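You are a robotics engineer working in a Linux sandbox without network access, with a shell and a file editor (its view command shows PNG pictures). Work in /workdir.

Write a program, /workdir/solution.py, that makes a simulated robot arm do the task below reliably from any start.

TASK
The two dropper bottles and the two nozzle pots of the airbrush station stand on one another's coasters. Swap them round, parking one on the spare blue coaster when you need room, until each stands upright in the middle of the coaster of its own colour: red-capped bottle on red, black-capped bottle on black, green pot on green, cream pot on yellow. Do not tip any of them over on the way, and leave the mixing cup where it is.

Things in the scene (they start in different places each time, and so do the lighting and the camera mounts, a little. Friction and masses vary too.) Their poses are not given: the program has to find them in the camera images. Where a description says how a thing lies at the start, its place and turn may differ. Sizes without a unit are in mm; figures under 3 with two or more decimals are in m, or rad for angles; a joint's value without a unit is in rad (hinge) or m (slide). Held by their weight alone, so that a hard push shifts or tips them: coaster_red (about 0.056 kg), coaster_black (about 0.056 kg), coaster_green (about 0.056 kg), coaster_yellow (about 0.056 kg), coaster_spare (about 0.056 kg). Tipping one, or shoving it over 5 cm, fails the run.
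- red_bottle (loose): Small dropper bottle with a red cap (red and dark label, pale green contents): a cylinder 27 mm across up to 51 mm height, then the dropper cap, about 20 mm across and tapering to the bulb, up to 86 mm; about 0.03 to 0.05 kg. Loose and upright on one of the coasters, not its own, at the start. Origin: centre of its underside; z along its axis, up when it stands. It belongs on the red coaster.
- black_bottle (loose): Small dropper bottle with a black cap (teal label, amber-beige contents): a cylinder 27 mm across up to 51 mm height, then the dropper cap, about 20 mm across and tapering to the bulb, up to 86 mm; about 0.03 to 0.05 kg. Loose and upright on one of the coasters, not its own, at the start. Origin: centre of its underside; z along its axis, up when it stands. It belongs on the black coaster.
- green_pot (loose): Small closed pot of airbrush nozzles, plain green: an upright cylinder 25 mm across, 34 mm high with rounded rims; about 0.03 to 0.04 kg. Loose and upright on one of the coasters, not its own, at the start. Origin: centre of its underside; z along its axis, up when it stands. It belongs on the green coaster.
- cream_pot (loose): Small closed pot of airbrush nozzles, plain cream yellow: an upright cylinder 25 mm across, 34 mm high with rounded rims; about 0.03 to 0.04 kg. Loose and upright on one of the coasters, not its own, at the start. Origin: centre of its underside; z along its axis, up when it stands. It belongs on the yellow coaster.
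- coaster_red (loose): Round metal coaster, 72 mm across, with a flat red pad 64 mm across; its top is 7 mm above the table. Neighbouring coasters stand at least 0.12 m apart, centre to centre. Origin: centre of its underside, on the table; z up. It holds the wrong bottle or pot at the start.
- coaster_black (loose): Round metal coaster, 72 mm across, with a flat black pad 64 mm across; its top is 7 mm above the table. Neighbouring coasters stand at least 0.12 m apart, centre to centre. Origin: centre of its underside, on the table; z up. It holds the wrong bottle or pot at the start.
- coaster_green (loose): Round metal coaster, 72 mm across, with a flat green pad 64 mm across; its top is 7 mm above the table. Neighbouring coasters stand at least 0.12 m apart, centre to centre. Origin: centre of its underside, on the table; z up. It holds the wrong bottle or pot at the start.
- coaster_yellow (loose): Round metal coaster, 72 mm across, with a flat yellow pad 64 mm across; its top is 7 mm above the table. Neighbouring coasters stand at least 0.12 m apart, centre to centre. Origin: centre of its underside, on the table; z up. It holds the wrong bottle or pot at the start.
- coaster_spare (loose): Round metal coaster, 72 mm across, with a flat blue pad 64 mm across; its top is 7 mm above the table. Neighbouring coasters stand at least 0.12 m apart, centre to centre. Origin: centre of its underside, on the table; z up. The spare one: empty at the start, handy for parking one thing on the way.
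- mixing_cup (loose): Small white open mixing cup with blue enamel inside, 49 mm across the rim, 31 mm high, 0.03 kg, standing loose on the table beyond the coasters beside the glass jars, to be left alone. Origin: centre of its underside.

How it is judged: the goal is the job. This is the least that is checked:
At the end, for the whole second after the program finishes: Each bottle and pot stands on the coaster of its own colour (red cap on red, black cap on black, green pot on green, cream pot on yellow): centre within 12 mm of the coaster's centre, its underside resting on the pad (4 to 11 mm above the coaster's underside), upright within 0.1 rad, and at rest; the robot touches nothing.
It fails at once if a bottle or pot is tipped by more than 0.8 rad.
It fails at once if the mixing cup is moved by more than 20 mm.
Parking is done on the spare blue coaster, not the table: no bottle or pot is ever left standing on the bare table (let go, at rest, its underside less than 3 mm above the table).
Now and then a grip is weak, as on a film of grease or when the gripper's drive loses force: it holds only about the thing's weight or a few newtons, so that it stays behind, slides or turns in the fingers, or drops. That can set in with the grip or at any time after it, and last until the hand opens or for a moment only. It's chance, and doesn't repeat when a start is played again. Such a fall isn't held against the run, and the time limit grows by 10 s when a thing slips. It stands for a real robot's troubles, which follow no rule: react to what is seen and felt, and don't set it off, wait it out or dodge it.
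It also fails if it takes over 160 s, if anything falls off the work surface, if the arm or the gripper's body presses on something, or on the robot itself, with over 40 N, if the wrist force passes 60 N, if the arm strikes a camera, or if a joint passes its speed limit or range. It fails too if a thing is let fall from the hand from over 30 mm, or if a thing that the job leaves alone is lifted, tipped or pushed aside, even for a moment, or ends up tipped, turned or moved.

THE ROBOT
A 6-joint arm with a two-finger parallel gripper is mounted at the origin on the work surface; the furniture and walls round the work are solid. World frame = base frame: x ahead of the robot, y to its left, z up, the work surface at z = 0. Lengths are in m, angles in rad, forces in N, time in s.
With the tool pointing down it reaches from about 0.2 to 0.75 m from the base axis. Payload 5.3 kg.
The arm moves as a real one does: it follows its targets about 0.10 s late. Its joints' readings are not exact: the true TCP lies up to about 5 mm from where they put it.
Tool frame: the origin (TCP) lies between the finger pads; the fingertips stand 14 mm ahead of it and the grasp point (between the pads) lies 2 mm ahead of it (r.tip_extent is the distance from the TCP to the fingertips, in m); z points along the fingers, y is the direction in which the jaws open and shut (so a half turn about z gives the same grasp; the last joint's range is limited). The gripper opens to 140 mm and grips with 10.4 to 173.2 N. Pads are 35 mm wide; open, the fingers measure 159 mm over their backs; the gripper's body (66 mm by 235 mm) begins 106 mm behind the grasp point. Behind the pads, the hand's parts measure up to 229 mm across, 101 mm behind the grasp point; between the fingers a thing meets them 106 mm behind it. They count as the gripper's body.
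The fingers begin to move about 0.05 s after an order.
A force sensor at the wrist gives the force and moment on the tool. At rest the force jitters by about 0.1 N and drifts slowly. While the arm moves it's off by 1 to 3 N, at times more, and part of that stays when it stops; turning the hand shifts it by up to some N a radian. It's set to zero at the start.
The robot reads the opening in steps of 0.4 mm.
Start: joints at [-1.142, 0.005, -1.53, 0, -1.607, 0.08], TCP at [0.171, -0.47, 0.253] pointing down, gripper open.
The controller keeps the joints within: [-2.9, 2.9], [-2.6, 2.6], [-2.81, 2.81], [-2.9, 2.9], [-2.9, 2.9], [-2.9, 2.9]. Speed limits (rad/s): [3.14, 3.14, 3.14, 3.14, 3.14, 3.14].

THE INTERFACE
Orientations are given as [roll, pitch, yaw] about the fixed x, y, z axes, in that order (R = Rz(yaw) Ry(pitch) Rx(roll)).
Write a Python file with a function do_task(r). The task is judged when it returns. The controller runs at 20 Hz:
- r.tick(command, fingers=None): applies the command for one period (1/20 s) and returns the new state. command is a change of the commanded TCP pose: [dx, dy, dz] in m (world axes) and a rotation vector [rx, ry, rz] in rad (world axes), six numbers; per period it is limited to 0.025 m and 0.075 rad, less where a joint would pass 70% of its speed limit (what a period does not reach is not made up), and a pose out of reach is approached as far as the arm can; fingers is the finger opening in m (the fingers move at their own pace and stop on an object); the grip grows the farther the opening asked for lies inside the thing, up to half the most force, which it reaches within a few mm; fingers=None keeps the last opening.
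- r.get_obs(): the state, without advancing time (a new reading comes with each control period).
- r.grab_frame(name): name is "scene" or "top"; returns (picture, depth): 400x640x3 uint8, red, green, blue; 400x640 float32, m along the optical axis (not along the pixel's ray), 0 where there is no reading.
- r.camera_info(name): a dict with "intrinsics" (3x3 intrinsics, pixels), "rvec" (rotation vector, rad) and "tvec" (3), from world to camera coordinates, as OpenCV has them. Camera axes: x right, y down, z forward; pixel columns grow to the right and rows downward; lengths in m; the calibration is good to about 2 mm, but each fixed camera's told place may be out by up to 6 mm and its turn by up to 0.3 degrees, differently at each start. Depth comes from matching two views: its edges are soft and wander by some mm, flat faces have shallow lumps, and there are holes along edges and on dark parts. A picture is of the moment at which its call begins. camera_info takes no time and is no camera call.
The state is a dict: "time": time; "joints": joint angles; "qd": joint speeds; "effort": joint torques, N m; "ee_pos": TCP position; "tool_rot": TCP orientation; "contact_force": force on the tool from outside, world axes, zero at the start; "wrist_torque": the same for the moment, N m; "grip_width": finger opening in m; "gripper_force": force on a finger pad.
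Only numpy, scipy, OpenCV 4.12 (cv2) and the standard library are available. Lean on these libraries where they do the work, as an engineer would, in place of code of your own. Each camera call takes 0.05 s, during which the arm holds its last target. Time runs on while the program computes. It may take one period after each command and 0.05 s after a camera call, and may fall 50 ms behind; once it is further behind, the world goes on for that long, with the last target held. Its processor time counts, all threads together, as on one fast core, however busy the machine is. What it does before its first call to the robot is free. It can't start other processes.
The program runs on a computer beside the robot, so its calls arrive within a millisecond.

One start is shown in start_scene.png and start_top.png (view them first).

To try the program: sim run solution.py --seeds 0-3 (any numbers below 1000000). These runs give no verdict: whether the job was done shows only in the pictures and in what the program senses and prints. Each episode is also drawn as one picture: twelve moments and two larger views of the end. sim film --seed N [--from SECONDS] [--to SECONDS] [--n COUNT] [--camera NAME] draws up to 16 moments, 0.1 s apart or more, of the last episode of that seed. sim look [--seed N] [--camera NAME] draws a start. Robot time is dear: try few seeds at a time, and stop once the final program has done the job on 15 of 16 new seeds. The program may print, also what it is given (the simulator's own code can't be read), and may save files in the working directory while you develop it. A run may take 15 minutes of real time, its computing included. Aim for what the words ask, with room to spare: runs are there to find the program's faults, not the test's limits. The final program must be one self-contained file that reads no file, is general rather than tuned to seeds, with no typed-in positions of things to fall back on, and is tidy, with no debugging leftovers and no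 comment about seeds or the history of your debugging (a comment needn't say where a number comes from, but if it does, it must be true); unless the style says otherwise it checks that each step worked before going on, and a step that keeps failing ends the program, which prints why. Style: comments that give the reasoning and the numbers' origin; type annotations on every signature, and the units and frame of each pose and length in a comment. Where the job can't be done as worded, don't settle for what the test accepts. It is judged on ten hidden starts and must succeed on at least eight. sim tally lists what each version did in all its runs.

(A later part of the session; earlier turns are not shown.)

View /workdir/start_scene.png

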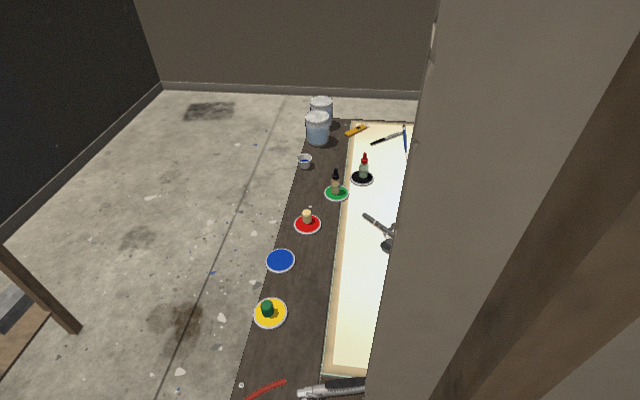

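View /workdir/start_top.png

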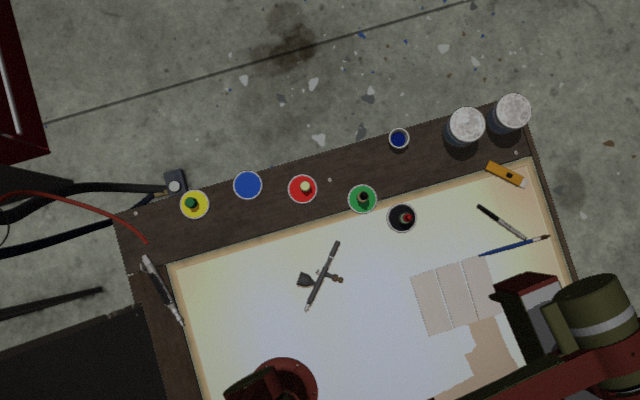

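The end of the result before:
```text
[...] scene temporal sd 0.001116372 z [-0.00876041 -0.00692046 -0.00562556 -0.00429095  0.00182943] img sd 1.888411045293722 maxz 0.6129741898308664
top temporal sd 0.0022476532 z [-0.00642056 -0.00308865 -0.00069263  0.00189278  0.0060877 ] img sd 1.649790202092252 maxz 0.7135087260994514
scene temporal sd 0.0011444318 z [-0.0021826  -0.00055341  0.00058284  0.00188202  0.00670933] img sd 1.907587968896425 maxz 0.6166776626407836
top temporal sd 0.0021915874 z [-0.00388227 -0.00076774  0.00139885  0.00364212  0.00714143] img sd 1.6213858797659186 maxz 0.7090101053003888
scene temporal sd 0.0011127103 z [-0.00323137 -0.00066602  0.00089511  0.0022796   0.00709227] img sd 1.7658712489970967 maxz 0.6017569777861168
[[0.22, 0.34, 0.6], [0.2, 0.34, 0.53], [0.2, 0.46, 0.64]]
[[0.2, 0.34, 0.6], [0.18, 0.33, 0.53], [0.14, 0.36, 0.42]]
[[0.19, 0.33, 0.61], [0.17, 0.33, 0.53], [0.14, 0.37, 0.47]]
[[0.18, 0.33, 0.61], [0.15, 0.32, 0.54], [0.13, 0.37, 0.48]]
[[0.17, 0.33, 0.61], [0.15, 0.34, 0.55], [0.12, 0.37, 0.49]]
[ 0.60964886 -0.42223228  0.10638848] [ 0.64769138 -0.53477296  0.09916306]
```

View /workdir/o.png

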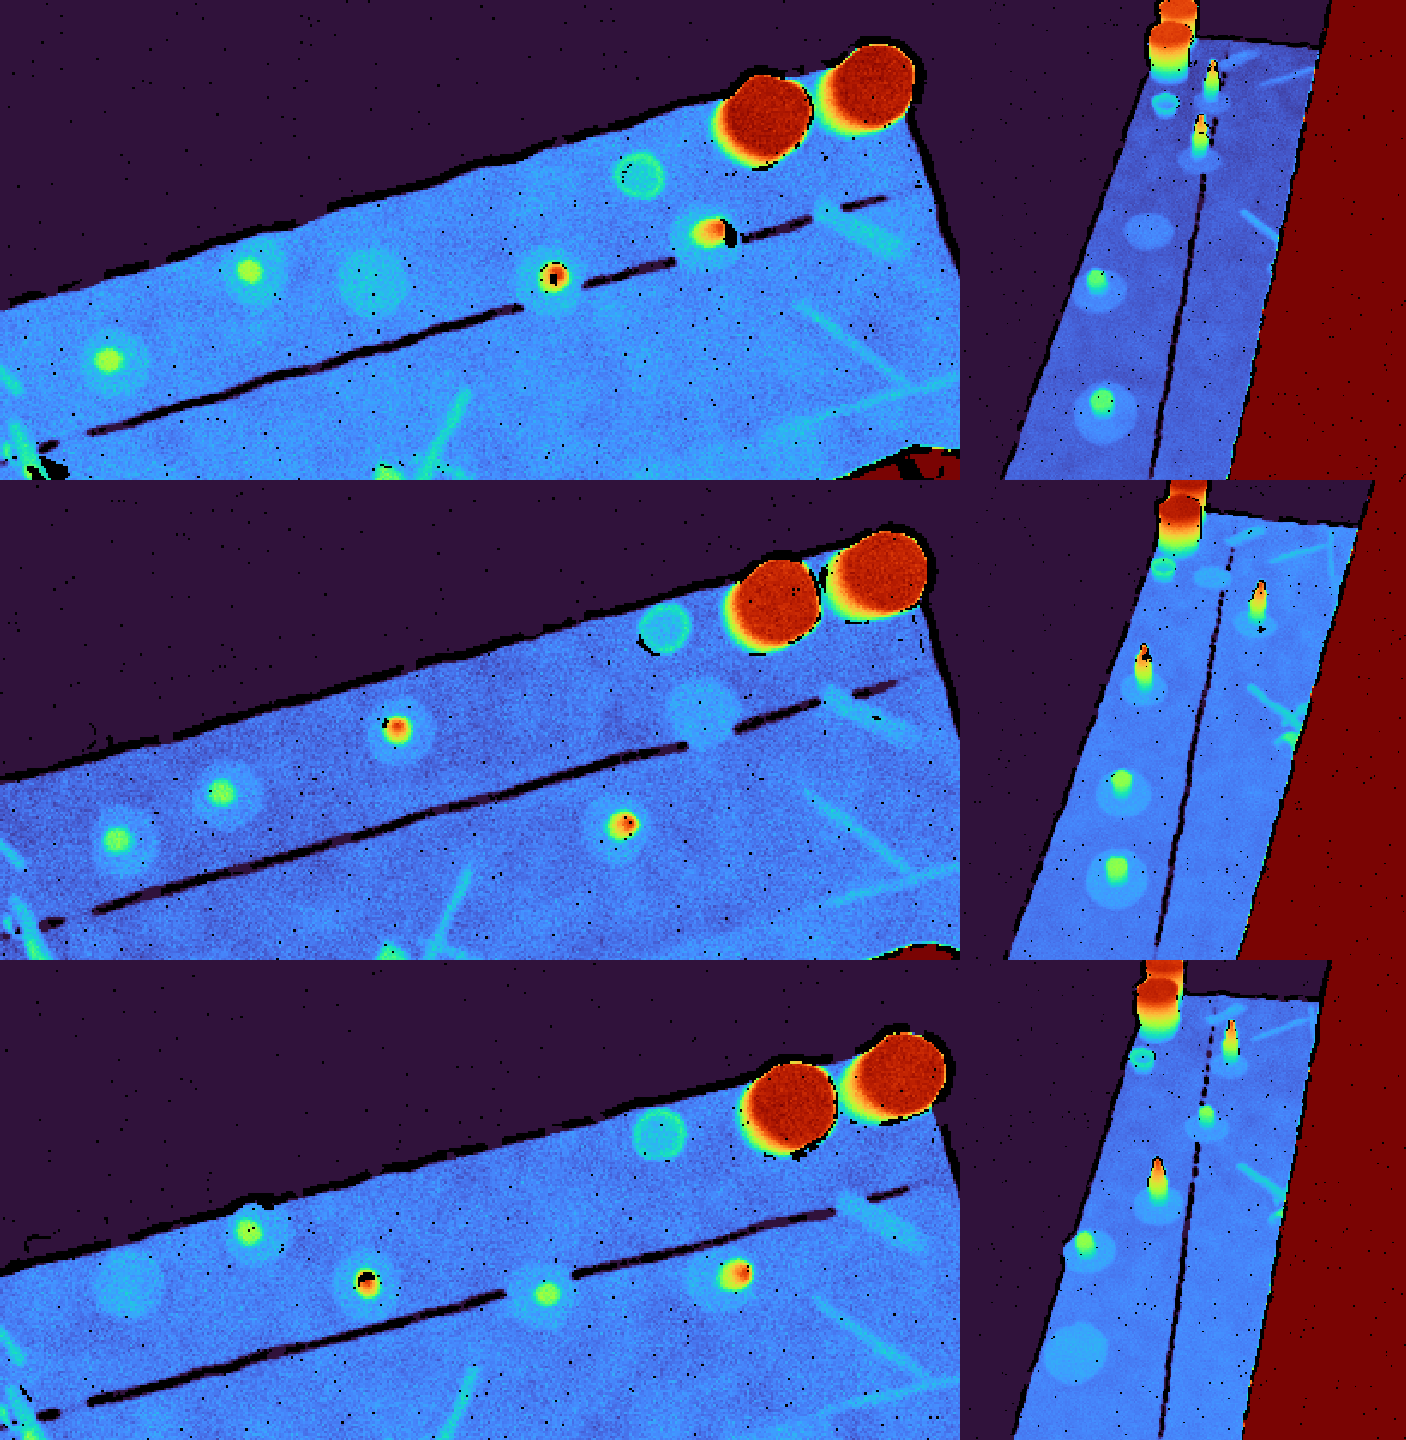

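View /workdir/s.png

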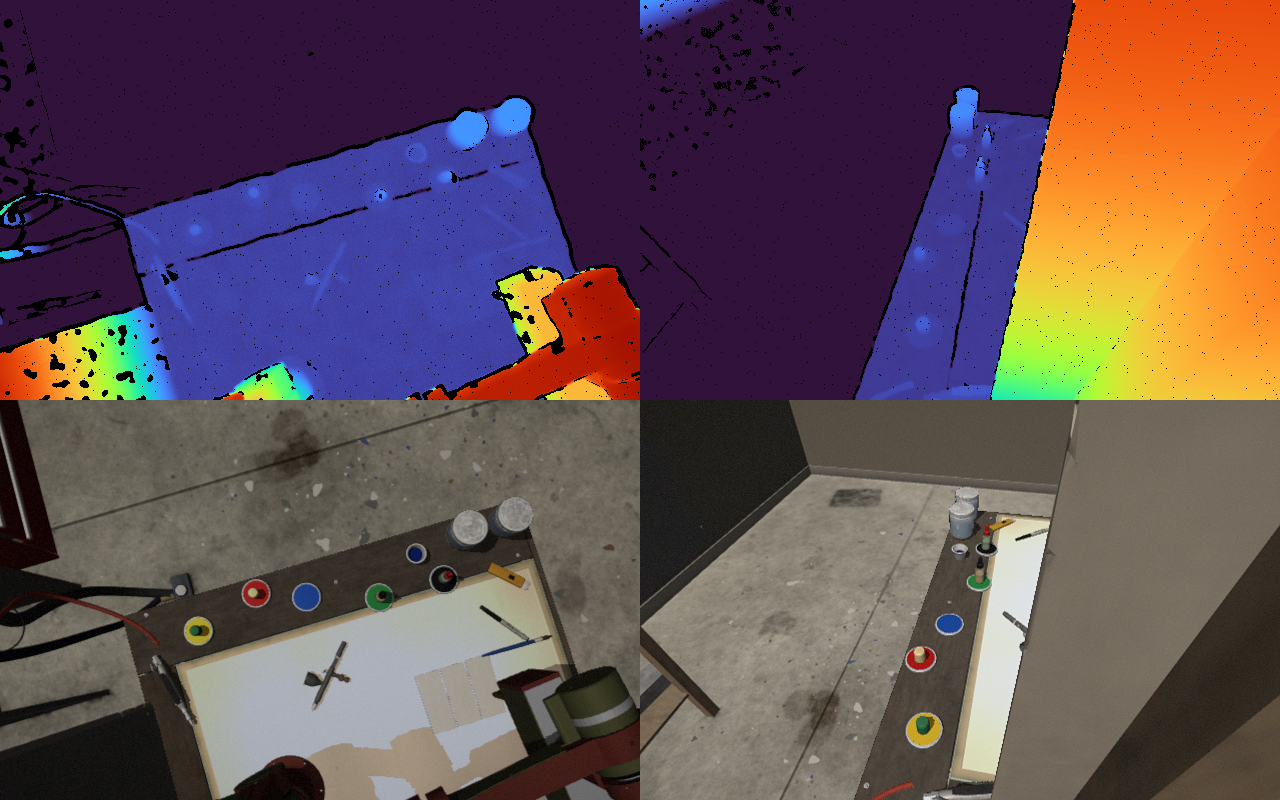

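```bash
cd /workdir; cat > e1.py <<'E'
import numpy as np, pickle
from scipy.spatial.transform import Rotation as Ro
def do_task(r):
    o=r.get_obs(); cur=np.r_[o['ee_pos'],o['tool_rot'][2]]; log=[]; shots=[]
    def go(t,v=0.25,f=None):
        nonlocal cur
        d=np.array(t)-cur; n=int(max(np.linalg.norm(d[:3])/v,abs(d[3])/0.8)*1.57*20)+2
        s=np.diff((1-np.cos(np.linspace(0,np.pi,n+1)))/2)
        for k in s: log.append(r.tick(np.r_[d[:3]*k,0,0,d[3]*k],f))
        cur=np.array(t,float)
        for _ in range(10): log.append(r.tick(np.zeros(6),f))
        o=log[-1];print(t,o['ee_pos'].round(4),o['tool_rot'].round(3),o['joints'].round(2),o['contact_force'].round(2),o['grip_width'],o['gripper_force'],o['time'])
        shots.append((o,r.grab_frame('scene'),r.grab_frame('top')))
    shots.append((o,r.grab_frame('scene'),r.grab_frame('top')))
    go([0.36,-0.25,0.2,-1.57],f=0.06)
    go([0.36,-0.25,0.05,-1.57],f=0.0)
    go([0.36,-0.25,0.14,-1.57],f=0.06)
    go([0.42,0.1,0.14,-1.57],f=0.06)
    go([0.42,0.1,0.14,0],f=0.06)
    go([0.42,0.1,0.14,-1.3],f=0.0)
    go([0.39,0.24,0.14,-0.8],f=0.14)
    go([0.28,-0.1,0.2,-1.57],f=0.06)
    pickle.dump((log,shots,r.camera_info('scene'),r.camera_info('top')),open('data/e1.pkl','wb'))
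E
sim run e1.py --seeds 1; python3 - <<'E'
import pickle,numpy as np,cv2
log,shots,_,_=pickle.load(open('data/e1.pkl','rb'))
cv2.imwrite('o.png',np.vstack([np.hstack([s[1][0] for s in shots[1+i:5+i:1]][:4]) for i in(0,4)]+[np.hstack([s[2][0] for s in shots[1+i:5+i]]) for i in(0,4)])[...,::-1])
print([round(o['grip_width'],4) for o in log[:30]])
E
ls pics
```

View /workdir/o.png

```text
seed 1: ran (21.25 s)
  peaks (forces smoothed over 0.04 s; joint_speed as a share of its limit): {'wrist_N': 3.02, 'joint_speed': 0.26}
  printed:
    [0.36, -0.25, 0.2, -1.57] [ 0.36   -0.2503  0.2007] [-3.141 -0.    -1.57 ] [-0.52 -0.15 -1.78  0.   -1.51  1.05] [-0.2   0.15 -0.14] 0.059985 0.0 2.5
    [0.36, -0.25, 0.05, -1.57] [ 0.3601 -0.25    0.0503] [ 3.141  0.    -1.57 ] [-0.52 -0.06 -2.01  0.   -1.19  1.05] [-0.32  0.2  -0.35] 0.000387 0.0 4.1
    [0.36, -0.25, 0.14, -1.57] [ 0.3601 -0.25    0.14  ] [ 3.141  0.    -1.57 ] [-0.52 -0.13 -1.89  0.   -1.39  1.05] [-0.16  0.02  0.06] 0.059985 0.0 5.35
    [0.42, 0.1, 0.14, -1.57] [0.4199 0.0998 0.1404] [ 3.141  0.    -1.57 ] [ 0.33 -0.15 -1.9   0.   -1.39  1.9 ] [-0.13 -0.15  0.07] 0.059985 0.0 8.25
    [0.42, 0.1, 0.14, 0] [0.42   0.0998 0.1404] [-3.141  0.     0.   ] [ 0.33 -0.15 -1.9   0.   -1.39  0.33] [ 0.52  0.67 -0.11] 0.059985 0.0 12.0
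    [0.42, 0.1, 0.14, -1.3] [0.42   0.0998 0.1404] [ 3.141  0.    -1.3  ] [ 0.33 -0.15 -1.9   0.   -1.39  1.63] [ 0.02  0.18 -0.07] 0.000387 0.0 15.25
    [0.39, 0.24, 0.14, -0.8] [0.39   0.2399 0.1405] [-3.141  0.    -0.8  ] [ 0.64 -0.08 -1.84  0.   -1.38  1.44] [ 0.32  0.38 -0.01] 0.140094 0.0 16.9
    [0.28, -0.1, 0.2, -1.57] [ 0.28   -0.1007  0.201 ] [-3.14e+00 -1.00e-03 -1.57e+00] [-0.21 -0.53 -2.06 -0.   -1.61  1.36] [-0.26 -0.15 -0.13] 0.059985 0.0 19.85
seed 1 drawn, picture: /workdir/pics/film_7_1.png
1 run
[0.1405, 0.1339, 0.1219, 0.108, 0.0933, 0.0782, 0.0666, 0.0623, 0.0608, 0.0604, 0.06, 0.06, 0.06, 0.06, 0.06, 0.06, 0.06, 0.06, 0.06, 0.06, 0.06, 0.06, 0.06, 0.06, 0.06, 0.06, 0.06, 0.06, 0.06, 0.06]
film_7_1.png
```

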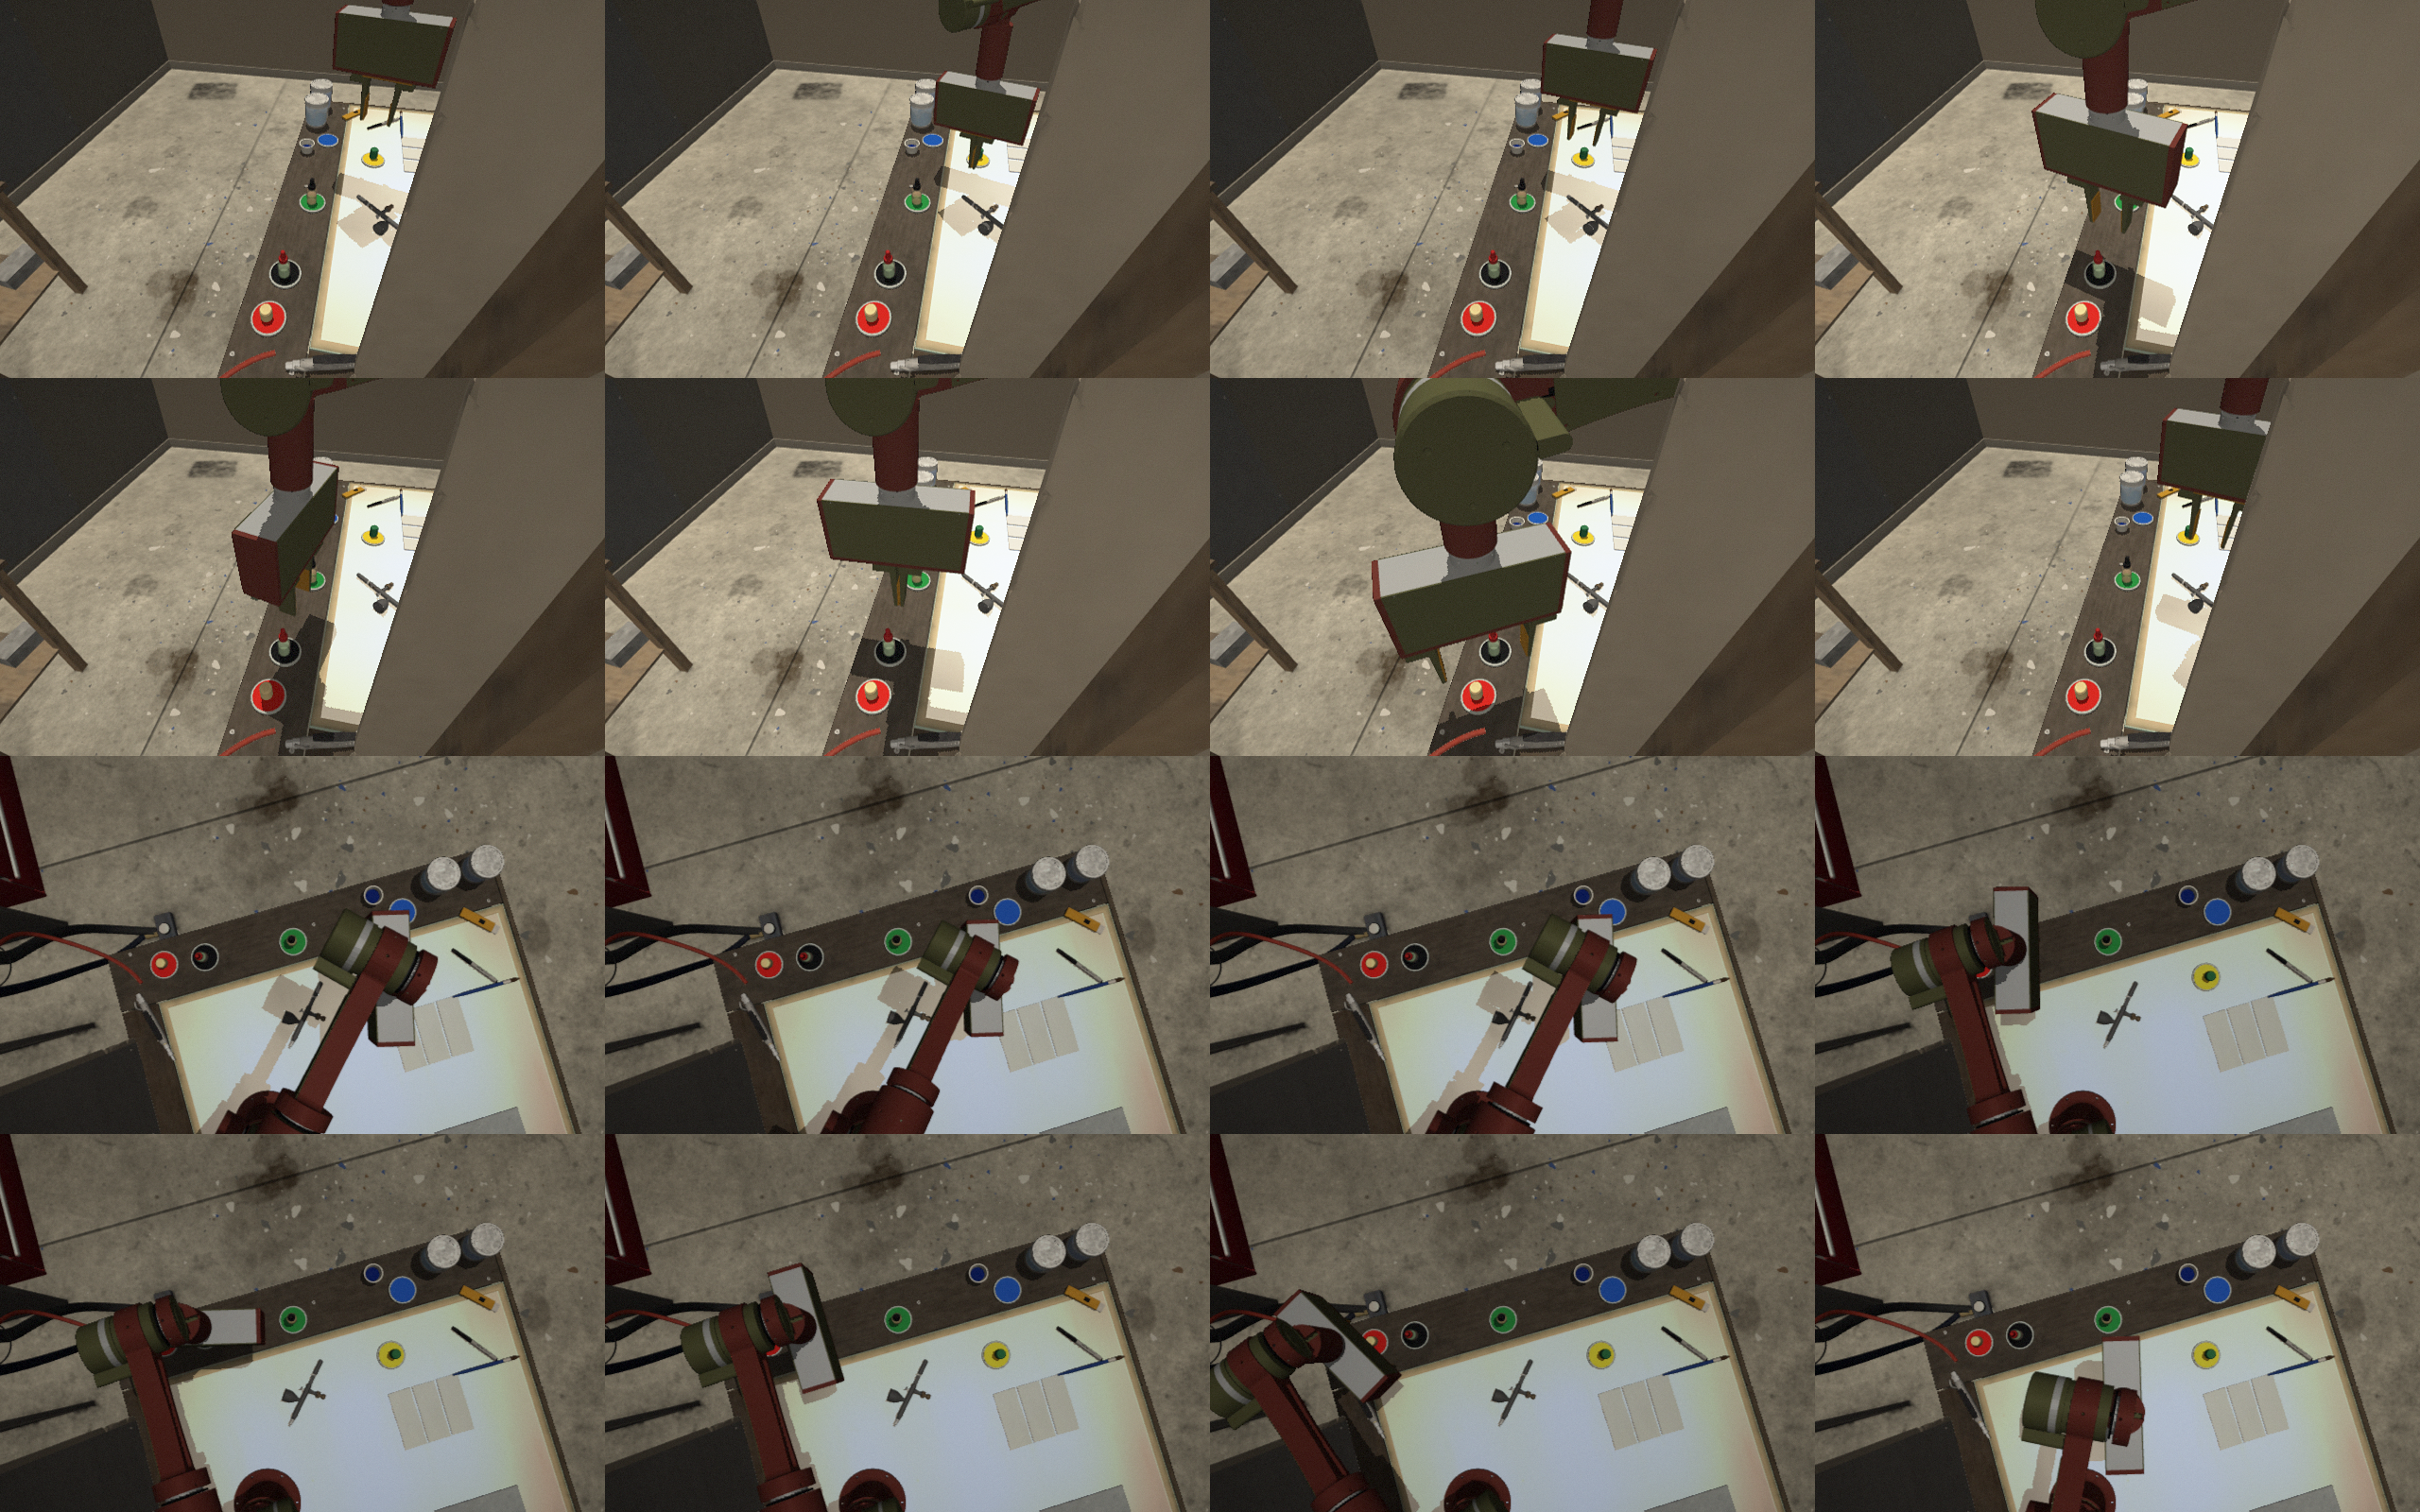

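```bash
cd /workdir; cat > v3.py <<'E'
import pickle,numpy as np,cv2
from scipy.spatial.transform import Rotation as Ro
log,shots,si,ti=pickle.load(open('data/e1.pkl','rb'))
def cloud(dep,info):
    K=info['intrinsics'];R=cv2.Rodrigues(info['rvec'])[0];t=info['tvec']
    v,u=np.mgrid[:400,:640]
    P=np.stack([(u-K[0,2])/K[0,0]*dep,(v-K[1,2])/K[1,1]*dep,dep],-1)
    return (P-t)@R
def plot(a,b,c,ra,rb,S=600,step=0.1):
    im=np.full((S,S,3),255,np.uint8)
    for g in np.arange(-1,1,step):
        u=int((g-ra[0])/(ra[1]-ra[0])*S);v=int((rb[1]-g)/(rb[1]-rb[0])*S)
        cv2.line(im,(u,0),(u,S),(200,200,200));cv2.line(im,(0,v),(S,v),(200,200,200))
        cv2.putText(im,f'{g:.2f}',(u,12),0,.35,(0,0,0));cv2.putText(im,f'{g:.2f}',(0,v),0,.35,(0,0,0))
    u=((a-ra[0])/(ra[1]-ra[0])*S).astype(int);v=((rb[1]-b)/(rb[1]-rb[0])*S).astype(int)
    k=(u>=0)&(u<S-1)&(v>=0)&(v<S-1)
    for du in(0,1):
      for dv in(0,1): im[v[k]+dv,u[k]+du]=c[k]
    return im
o,(im,dep),(im2,dep2)=shots[7]
P=np.vstack([cloud(dep,si)[dep>0],cloud(dep2,ti)[dep2>0]]);P=P[P[:,2]>0.03];P=P[np.argsort(P[:,2])]
C=cv2.applyColorMap((P[:,2]/0.8*255).clip(0,255).astype(np.uint8)[:,None],cv2.COLORMAP_TURBO)[:,0]
A=[plot(P[:,0],P[:,1],C,(-.1,.7),(-.1,.7))]
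k=(P[:,1]>0.2)&(P[:,1]<0.5)
A.append(plot(P[k,0],P[k,2],C[k],(-.1,.7),(0,.8)))
A.append(plot(P[:,1],P[:,2],C,(-.1,.7),(0,.8)))
B=[]
for s in(4,6):
    o,(im,dep),_=shots[s]
    Q=(cloud(dep,si)[dep>0]-o['ee_pos'])@Ro.from_euler('xyz',o['tool_rot']).as_matrix();c=im[dep>0][:,::-1]
    k=(abs(Q)<[0.05,0.13,0.13]).all(1)&(Q[:,2]<0.03)
    B.append(plot(Q[k,1],-Q[k,2],c[k],(-.08,.08),(-.03,.13),step=0.01))
B.append(plot(Q[k,0],-Q[k,2],c[k],(-.08,.08),(-.03,.13),step=0.01))
cv2.imwrite('o.png',np.vstack([np.hstack(A),np.hstack(B)]))
E
python3 v3.py
```

View /workdir/o.png

View /workdir/pics/film_7_1.png

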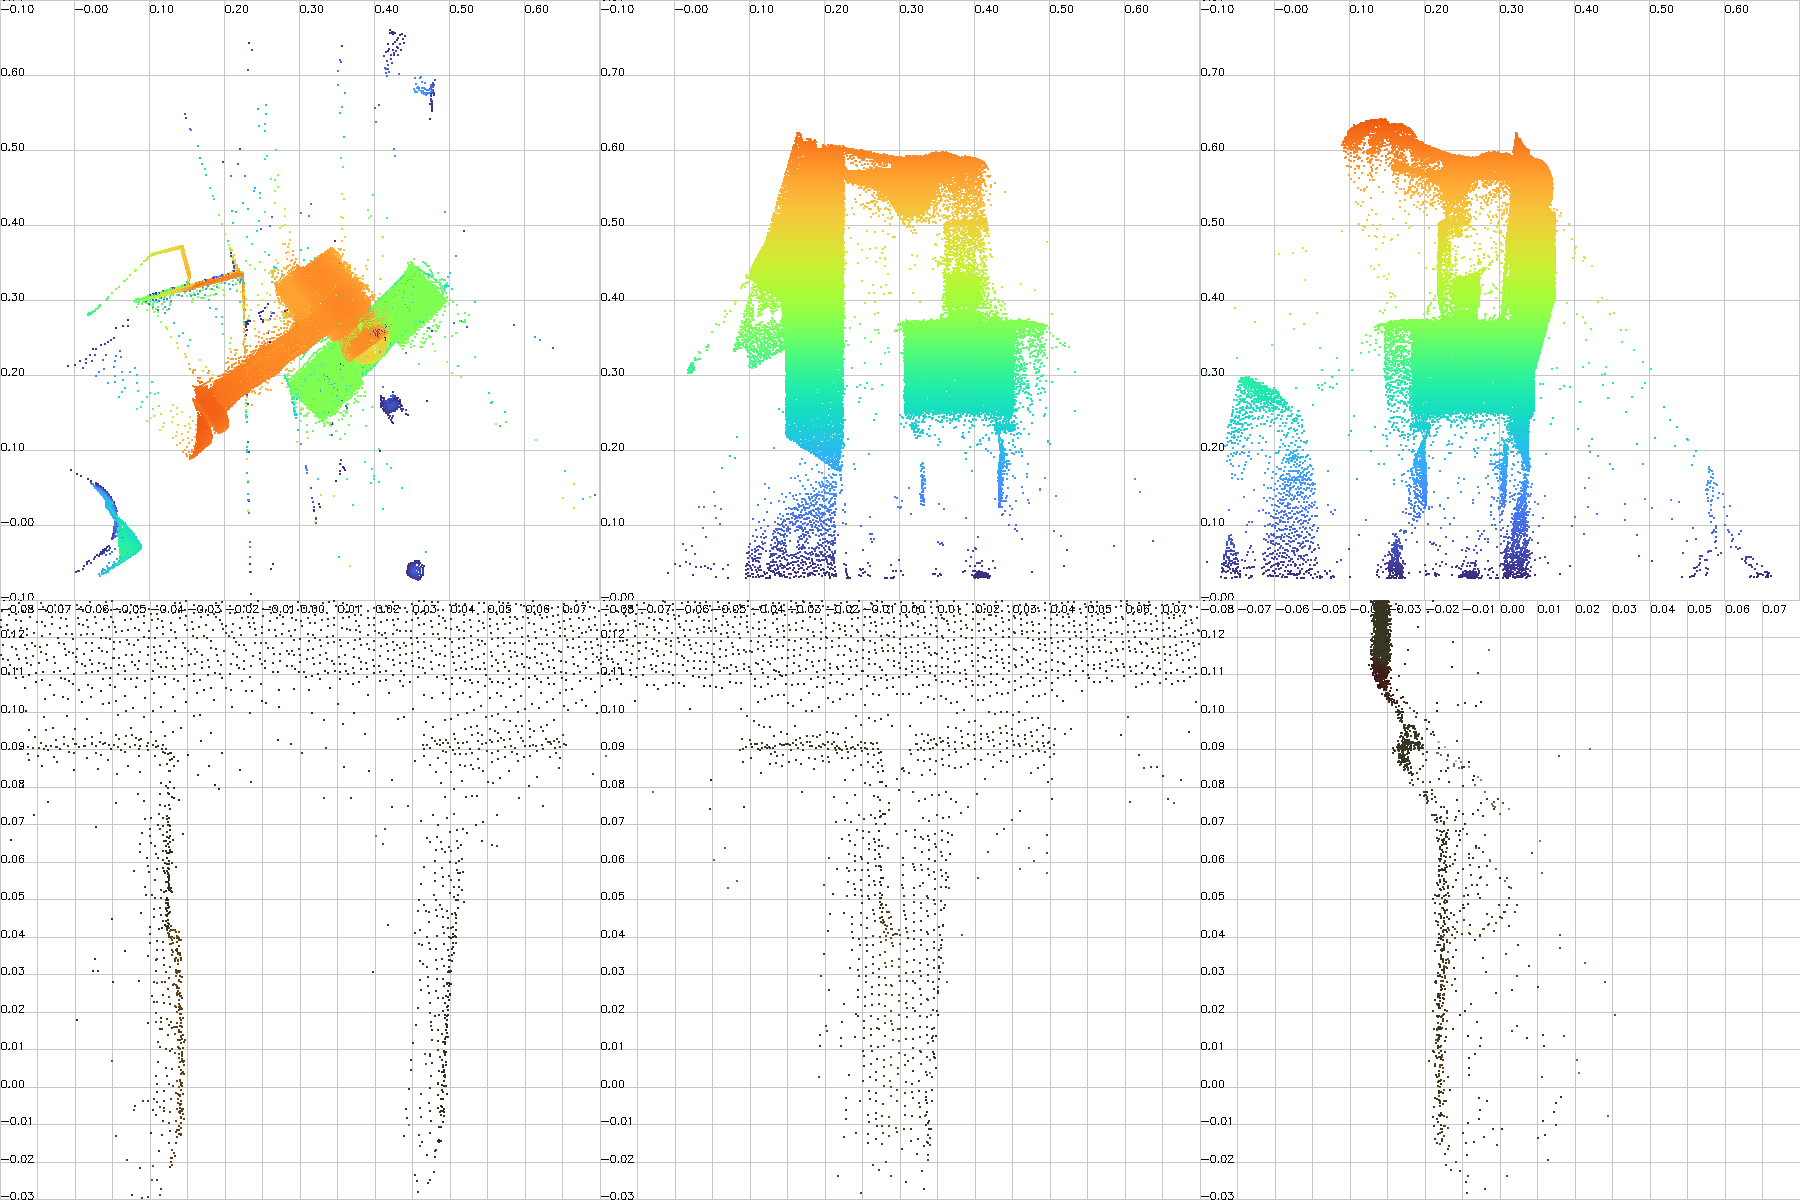

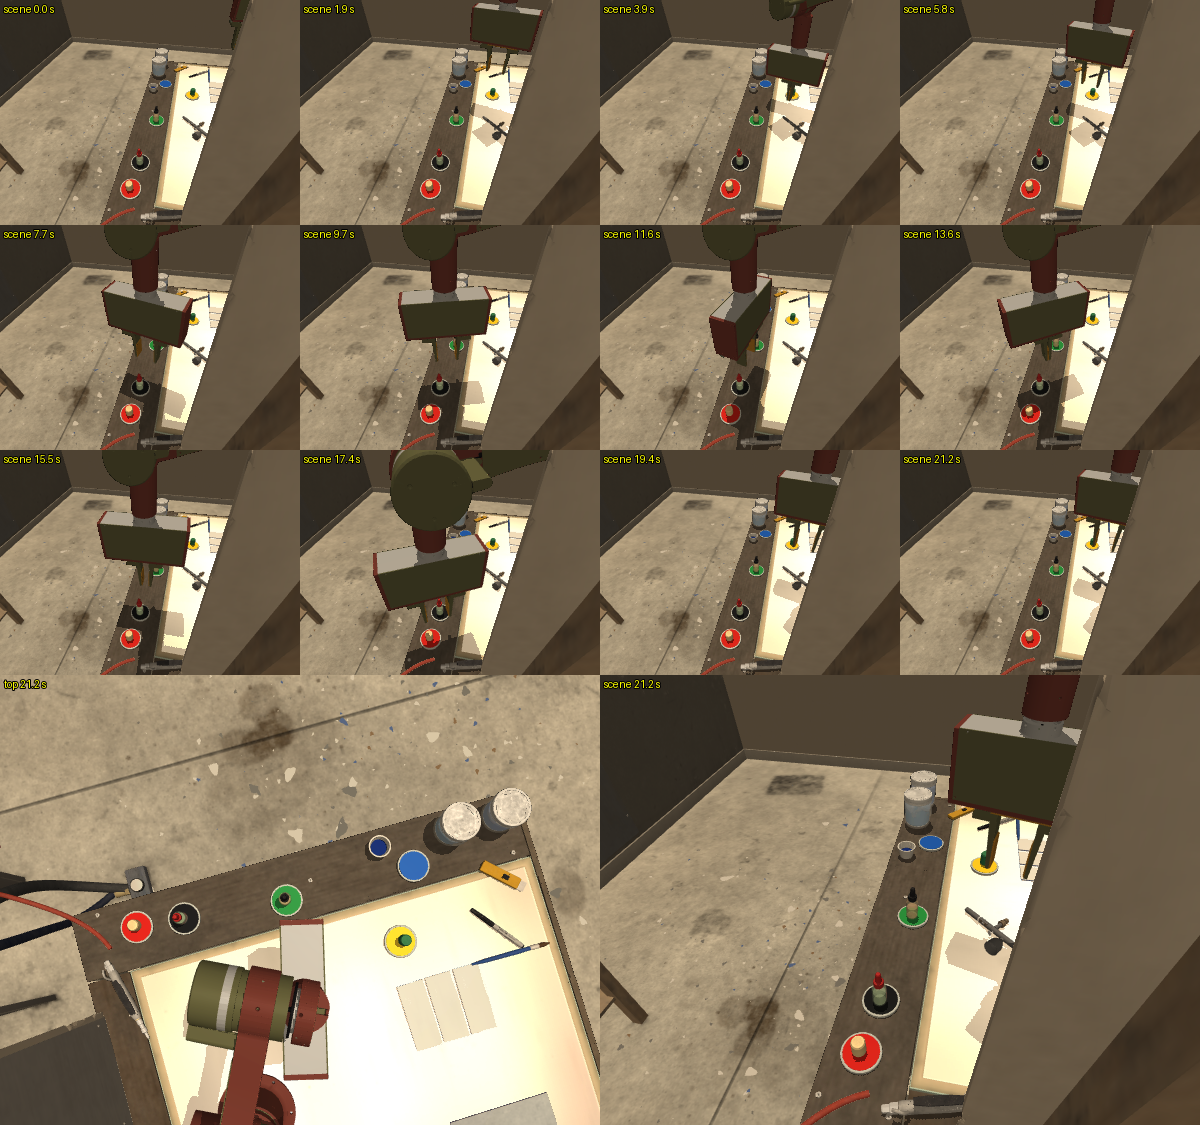

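```bash
cd /workdir; cat > per.py <<'E'
import numpy as np,cv2,pickle,glob,time
from scipy import ndimage as ndi, optimize as opt
from scipy.spatial.transform import Rotation
class Cam:
    def __init__(s,info):
        s.K=info['intrinsics'];s.R=cv2.Rodrigues(info['rvec'])[0];s.c=-s.R.T@info['tvec']
        v,u=np.mgrid[:400,:640];s.rays=np.stack([u,v,np.ones_like(u)],-1)@np.linalg.inv(s.K).T
    def cloud(s,d): return (s.rays*d[...,None])@s.R+s.c
    def proj(s,P):
        q=(P-s.c)@s.R.T@s.K.T;return (q[...,:2]/q[...,2:]).astype(np.float32)
    def sample(s,im,P):
        uv=s.proj(P);return cv2.remap(im,uv,None,cv2.INTER_LINEAR)
    def shift(s,R,t): s.R=s.R@R.T;s.c=R@s.c+t
    def level(s,d):
        P=s.cloud(d)[::3,::3].reshape(-1,3);P=P[(abs(P[:,2])<0.02)&(P[:,0]>.2)&(np.hypot(P[:,0],P[:,1])<.75)]
        m=P.mean(0);A=np.c_[P[:,:2]-m[:2],np.ones(len(P))]
        p=opt.least_squares(lambda p:A@p-P[:,2],np.zeros(3),jac=lambda p:A,loss='cauchy',f_scale=.002).x
        R=Rotation.from_rotvec([-p[1],p[0],0]).as_matrix();m[2]=p[2]
        s.shift(R,np.r_[m[:2],0]-R@m);return p
def fuse(fr):
    im=np.mean([f[0] for f in fr],0,dtype=np.float32);D=np.array([f[1] for f in fr]);n=(D>0).sum(0)
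    return im,np.where(n>=len(fr)/2,D.sum(0)/np.maximum(n,1),np.nan)
ANG=np.linspace(0,2*np.pi,72,endpoint=False);DIR=np.c_[np.cos(ANG),np.sin(ANG)]
def at(xy,z): return np.concatenate([xy,np.full(xy.shape[:-1]+(1,),z)],-1)
def refine(cam,im,c):
    w=im.min(-1);rad=np.arange(.025,.0385,.0005)
    for _ in range(2):
        prof=cam.sample(w,at(c+DIR[:,None]*rad[:,None],.007))
        g=ndi.gaussian_filter1d(prof,2,axis=1,order=1);k=g.argmax(1)
        E=c+DIR*rad[k,None]
        f=opt.least_squares(lambda p:np.linalg.norm(E-p[:2],axis=1)-p[2],np.r_[c,.032],loss='cauchy',f_scale=.0007)
        c=f.x[:2]
    return c,f.x[2],np.mean(abs(f.fun)<.0015)
def coasters(cam,im,d):
    G=np.stack(np.meshgrid(np.arange(.15,.8,.002),np.arange(-.6,.6,.002),indexing='ij'),-1)
    P=at(G,.007);w=np.log(cam.sample(im.min(-1),P)+20);z=cam.sample(np.nan_to_num(cam.cloud(d)[...,2],nan=0).astype(np.float32),P)
    a=np.hypot(*np.mgrid[-20:21,-20:21])*.002
    rim=((a>.0325)&(a<.0355)).astype(np.float32);pad=((a>.025)&(a<.0305)).astype(np.float32)
    sc=cv2.filter2D(w,-1,rim/rim.sum()-pad/pad.sum())
    sc*=cv2.filter2D((abs(z-.007)<.012).astype(np.float32),-1,pad/pad.sum())>.6
    pk=np.argwhere((sc==ndi.maximum_filter(sc,41))&(sc>.05));pk=pk[np.argsort(-sc[tuple(pk.T)])]
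    return G[tuple(pk[:5].T)],sc[tuple(pk[:7].T)]
PROF={'pot':np.array([[.0125,0],[.0125,.031],[.0095,.034],[0,.034]]),'bottle':np.array([[.0135,0],[.0135,.048],[.01,.053],[.01,.066],[.006,.07],[.005,.084],[0,.086]])}
def sd(P,xy,prof):
    q=np.c_[np.linalg.norm(P[:,:2]-xy,axis=1),P[:,2]-.007];a=prof[:-1];e=np.diff(prof,axis=0)
    t=np.clip(((q[:,None]-a)*e).sum(-1)/(e*e).sum(-1),0,1);return np.linalg.norm(q[:,None]-a-t[...,None]*e,axis=-1).min(1)
if __name__=='__main__':
  np.set_printoptions(precision=1,suppress=True,linewidth=200);tiles=[]
  for f in sorted(glob.glob('data/s*.pkl')):
    d=pickle.load(open(f,'rb'));t0=time.time()
    T,S=Cam(d['top_info']),Cam(d['scene_info']);ti,td=fuse(d['top']);si,sdp=fuse(d['scene'])
    print('level',T.level(td)*1000,S.level(sdp)*1000)
    C,sc=coasters(T,ti,td);print(sc*100)
    C=[refine(T,ti,c) for c in C];print('r',[(round(c[1]*1000,1),round(c[2],2)) for c in C]);C=np.array([c[0] for c in C])
    C2,sc=coasters(S,si,sdp);print(sc*100)
    C2=[refine(S,si,C2[np.linalg.norm(C2-c,axis=1).argmin()]) for c in C];print('r',[(round(c[1]*1000,1),round(c[2],2)) for c in C2]);C2=np.array([c[0] for c in C2])
    R=Rotation.align_vectors(at(C-C.mean(0),0),at(C2-C2.mean(0),0))[0].as_matrix();t=at(C.mean(0),0)-R@at(C2.mean(0),0)
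    print('diff',((C-C2)*1000).ravel(),'res',((C-(at(C2,0)@R.T+t)[:,:2])*1000).ravel());S.shift(R,t)
    PT,PS=T.cloud(td),S.cloud(sdp);row=[]
    for c in C:
        col=np.median(T.sample(ti,at(c+DIR[:,None]*.027,.007)).reshape(-1,3),0)
        out=[]
        for P in(PT,PS):
            Q=P[(np.linalg.norm(P[...,:2]-c,axis=-1)<.03)&(P[...,2]>.022)]
            if len(Q)<15: continue
            h=np.percentile(Q[:,2],95);k='pot' if h<.052 else 'bottle'
            x=opt.least_squares(lambda p:sd(Q,p,PROF[k]),Q[:,:2].mean(0),loss='cauchy',f_scale=.002).x
            out+=[k,len(Q),round(h*1000),(x-c)*1000]
        if out and k=='pot':
            g=np.stack(np.meshgrid(*[np.arange(-.02,.0201,.0005)]*2,indexing='ij'),-1)+x
            I=T.sample(ti,at(g,.040));ref=I[35:46,35:46].mean((0,1));m=np.linalg.norm(I-ref,axis=-1)<.3*np.linalg.norm(ref)
            out+=['col',(g[m].mean(0)-c)*1000,ref]
        print((c*1000),col,*out)
    print('t',time.time()-t0)
E
python3 per.py
```

```text
level [-4.1  0.1  4.1] [-1.9  4.3 -6. ]
[116.9  84.9  84.8  81.6  63.6  31.1  29.1]
r [(np.float64(31.1), np.float64(1.0)), (np.float64(31.0), np.float64(1.0)), (np.float64(31.1), np.float64(1.0)), (np.float64(31.1), np.float64(1.0)), (np.float64(31.0), np.float64(1.0))]
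[107.7 106.4 106.   83.8  72.9  56.3  48. ]
r [(np.float64(30.2), np.float64(0.81)), (np.float64(31.1), np.float64(0.9)), (np.float64(30.9), np.float64(1.0)), (np.float64(30.7), np.float64(0.9)), (np.float64(31.3), np.float64(1.0))]
diff [ 6.  -4.2  6.9 -4.   6.7 -4.2  6.5 -4.   7.1 -3.9] res [-0.1 -0.1  0.   0.1  0.  -0.1  0.1  0.  -0.1  0. ]
[ 501.4 -387.9] [12.6 12.7 13. ] bottle 168 81 [3.7 3.3] bottle 138 77 [2.5 1. ]
[481.   73.4] [145.5  28.7  26.4] pot 96 43 [-0.8  3.7] pot 130 42 [-1.6  3.1] col [-0.7  5.6] [172.2 165.7 115.3]
[468.4 -49.8] [ 28.8  60.4 132.8]
[ 461.9 -228.1] [ 31.3 100.3  46. ] bottle 135 85 [3.2 0. ] bottle 169 79 [ 0.1 -2.2]
[393.4 216. ] [170.7 157.   45.7] pot 104 43 [1.5 3. ] pot 182 41 [0.3 1.1] col [0.1 1.9] [37.4 87.1 52. ]
t 0.4713895320892334
level [-6.8 -5.1 -1. ] [-0.9 -3.1  0.6]
[90.7 84.3 83.9 63.1 48.6 29.5 28.3]
r [(np.float64(31.4), np.float64(0.93)), (np.float64(31.1), np.float64(1.0)), (np.float64(31.2), np.float64(1.0)), (np.float64(31.1), np.float64(1.0)), (np.float64(31.1), np.float64(1.0))]
[104.7  91.5  89.7  85.4  80.3  58.2  40.2]
r [(np.float64(31.5), np.float64(0.82)), (np.float64(30.9), np.float64(0.88)), (np.float64(30.2), np.float64(0.82)), (np.float64(31.4), np.float64(1.0)), (np.float64(31.2), np.float64(1.0))]
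diff [-1.5 -6.8 -1.2 -6.7 -1.2 -7.7 -1.3 -5.9 -1.3 -6.2] res [-0.1 -0.2  0.1 -0.   0.2 -1.  -0.2  0.7 -0.1  0.5]
[ 394.6 -294.3] [37.6 36.3 39. ] bottle 142 84 [-0.6 -3. ] bottle 166 79 [-0.5 -1. ]
[494.1 -75.2] [149.3  31.7  29.6] bottle 137 86 [-1.4  0.7] bottle 199 80 [-2.2  1.9]
[ 510.4 -387.9] [ 29.5  60.2 125.7]
[385.2 204.9] [ 41.1 119.3  59.2] pot 103 41 [0.2 4.2] pot 181 41 [-2.   1.5] col [-2.5  2.7] [188.4 174.1 126.5]
[433.  101.1] [185.9 153.3  52.9] pot 95 41 [0.5 2.9] pot 140 41 [0.5 2. ] col [-0.2  2.3] [36.6 85.5 54. ]
t 0.42058610916137695
level [-4.4 -0.7  1.3] [-6.7  4.4  0.6]
[109.  106.6  96.5  90.8  82.8  30.1  29.5]
r [(np.float64(31.1), np.float64(1.0)), (np.float64(31.0), np.float64(1.0)), (np.float64(31.0), np.float64(1.0)), (np.float64(31.3), np.float64(1.0)), (np.float64(31.0), np.float64(1.0))]
[98.1 94.6 67.3 58.3 55.6 49.5 43.6]
r [(np.float64(31.4), np.float64(0.89)), (np.float64(31.3), np.float64(1.0)), (np.float64(31.3), np.float64(1.0)), (np.float64(31.0), np.float64(0.75)), (np.float64(31.1), np.float64(0.93))]
diff [9.4 1.8 9.4 1.4 9.4 1.5 9.9 1.8 9.3 1. ] res [-0.2  0.4  0.  -0.2  0.1 -0.   0.2  0.3 -0.1 -0.5]
[ 429.  -207.1] [143.7  24.2  21.9] pot 82 41 [ 2.1 -1.9] pot 78 41 [-0.2 -1.4] col [ 1.1 -1.1] [181.3 159.3 112.5]
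[493.1  77.8] [20.5 20.1 21.1] pot 93 43 [-1.4  9.2] pot 135 42 [-4.   7.7] col [-3.4  8.4] [35.7 83.7 51.3]
[440.2 208.7] [ 26.6  60.1 129.5]
[ 447.1 -383.2] [169.4 141.5  35.4] bottle 175 83 [ 0.8 -7.5] bottle 146 77 [-0.5 -4.6]
[438.2 -30.1] [ 35.4 103.8  50.1] bottle 123 87 [ 1.1 -0.1] bottle 210 81 [-0.4 -1.6]
t 0.4960658550262451
level [-5.5  2.2 -6.2] [-2.8  2.8 -7.3]
[108.9  96.5  81.3  74.8  73.8  28.2  27.3]
r [(np.float64(31.1), np.float64(1.0)), (np.float64(31.2), np.float64(1.0)), (np.float64(31.1), np.float64(1.0)), (np.float64(31.0), np.float64(1.0)), (np.float64(31.6), np.float64(0.99))]
[105.2  93.3  79.3  72.3  69.9  42.1  34.1]
r [(np.float64(31.3), np.float64(0.94)), (np.float64(31.6), np.float64(1.0)), (np.float64(29.9), np.float64(0.75)), (np.float64(30.9), np.float64(0.93)), (np.float64(31.9), np.float64(0.88))]
diff [-7.7  9.1 -7.7  9.1 -9.   9.4 -8.1  9.2 -8.1 10.2] res [ 0.1 -0.3 -0.1 -0.4 -0.4  0.1  0.1 -0.1  0.4  0.7]
[416.5 160.5] [12.5 12.5 13.2] bottle 149 82 [3.1 5.6] bottle 284 84 [0.2 3.8]
[399.5 264.1] [147.   21.5  18.1] pot 109 43 [4.2 3. ] pot 193 42 [2.9 1. ] col [4.3 1.8] [164.6 144.5  96.5]
[ 523.2 -346.4] [ 26.   61.5 128.9]
[452.  -64.4] [ 30.3 100.   43. ] bottle 130 86 [2.2 3.3] bottle 195 82 [0.4 3.4]
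[ 357.5 -312.4] [165.4 155.4  39.7] pot 89 40 [ 2.9 -8.4] pot 67 41 [ 1.3 -7.2] col [ 2.  -6.3] [33.6 78.5 45.5]
t 0.4445528984069824
level [-4.3 -0.9 -8. ] [-3.5 -2.   2. ]
[92.  82.2 82.  60.5 60.3 30.3 27.1]
r [(np.float64(31.3), np.float64(1.0)), (np.float64(31.4), np.float64(1.0)), (np.float64(31.3), np.float64(1.0)), (np.float64(31.2), np.float64(1.0)), (np.float64(31.0), np.float64(1.0))]
[109.6 107.2  94.9  78.9  75.6  39.5  34.6]
r [(np.float64(30.5), np.float64(0.83)), (np.float64(30.7), np.float64(0.94)), (np.float64(31.2), np.float64(1.0)), (np.float64(31.1), np.float64(0.9)), (np.float64(31.0), np.float64(0.88))]
diff [-6.3 -1.7 -5.1 -0.8 -2.6  0.4 -3.2 -0.2 -4.2 -0.4] res [ 0.  -1.2 -0.1 -0.3  0.   1.   0.2  0.4 -0.2  0.1]
[ 423.2 -334.9] [151.   36.4  32.4] pot 89 42 [6.2 1.6] pot 68 39 [6.1 6. ] col [8.7 2.8] [154.2 161.5 149.5]
[ 430.5 -149.3] [39.  36.8 37.5] pot 84 41 [ 4.  -5.4] pot 81 40 [ 3.2 -1.3] col [ 4.1 -2.4] [ 46.9 109.9  65.1]
[442.9 225.2] [ 32.4  74.4 161.2]
[442.3 112.8] [ 52.9 149.7  74.2] bottle 136 86 [ 4.7 10.3] bottle 282 83 [1.3 6.6]
[426.5   2.1] [154.7 162.3  53.4] bottle 123 84 [-0.5  7.5] bottle 235 84 [-0.3  2.6]
t 0.41785669326782227
level [-6.3 -1.3 -1.5] [-5.4 -1.3  2.2]
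[107.3  86.5  85.3  77.5  76.8  26.   22.9]
r [(np.float64(31.1), np.float64(1.0)), (np.float64(31.1), np.float64(1.0)), (np.float64(31.0), np.float64(1.0)), (np.float64(31.1), np.float64(1.0)), (np.float64(31.1), np.float64(1.0))]
[101.8  83.8  77.4  66.3  52.6  49.5  42.5]
r [(np.float64(31.4), np.float64(0.97)), (np.float64(31.1), np.float64(0.81)), (np.float64(31.1), np.float64(0.92)), (np.float64(31.0), np.float64(0.96)), (np.float64(30.6), np.float64(0.83))]
diff [-1.9  1.  -5.7  3.5 -3.3  1.3 -4.4  1.5 -6.4  2. ] res [-0.  -0.9  0.3  0.8 -0.2 -0.4  0.1 -0.2 -0.2  0.6]
[443.8 216.4] [23.  22.9 24.2] bottle 160 84 [-3.6 -2.5] bottle 289 87 [-5.9 -4.5]
[ 341.4 -299.9] [161.7 168.4  44.7] pot 98 41 [ 6.7 -4.7] pot 68 41 [ 6.3 -5.4] col [ 7.  -3.5] [ 46.  108.9  66.1]
[471.6  62.7] [158.8  38.   34.6] bottle 153 86 [-1.   3.7] bottle 242 83 [-0.9  2.6]
[ 466.9 -118.3] [ 39.7  89.4 177.4]
[ 507.8 -333.8] [ 42.9 136.3  63.8] pot 104 40 [ 3.  -2.3] pot 58 39 [ 2.1 -1.8] col [ 4.8 -3.4] [162.3 169.2 145.9]
t 0.41138195991516113
```

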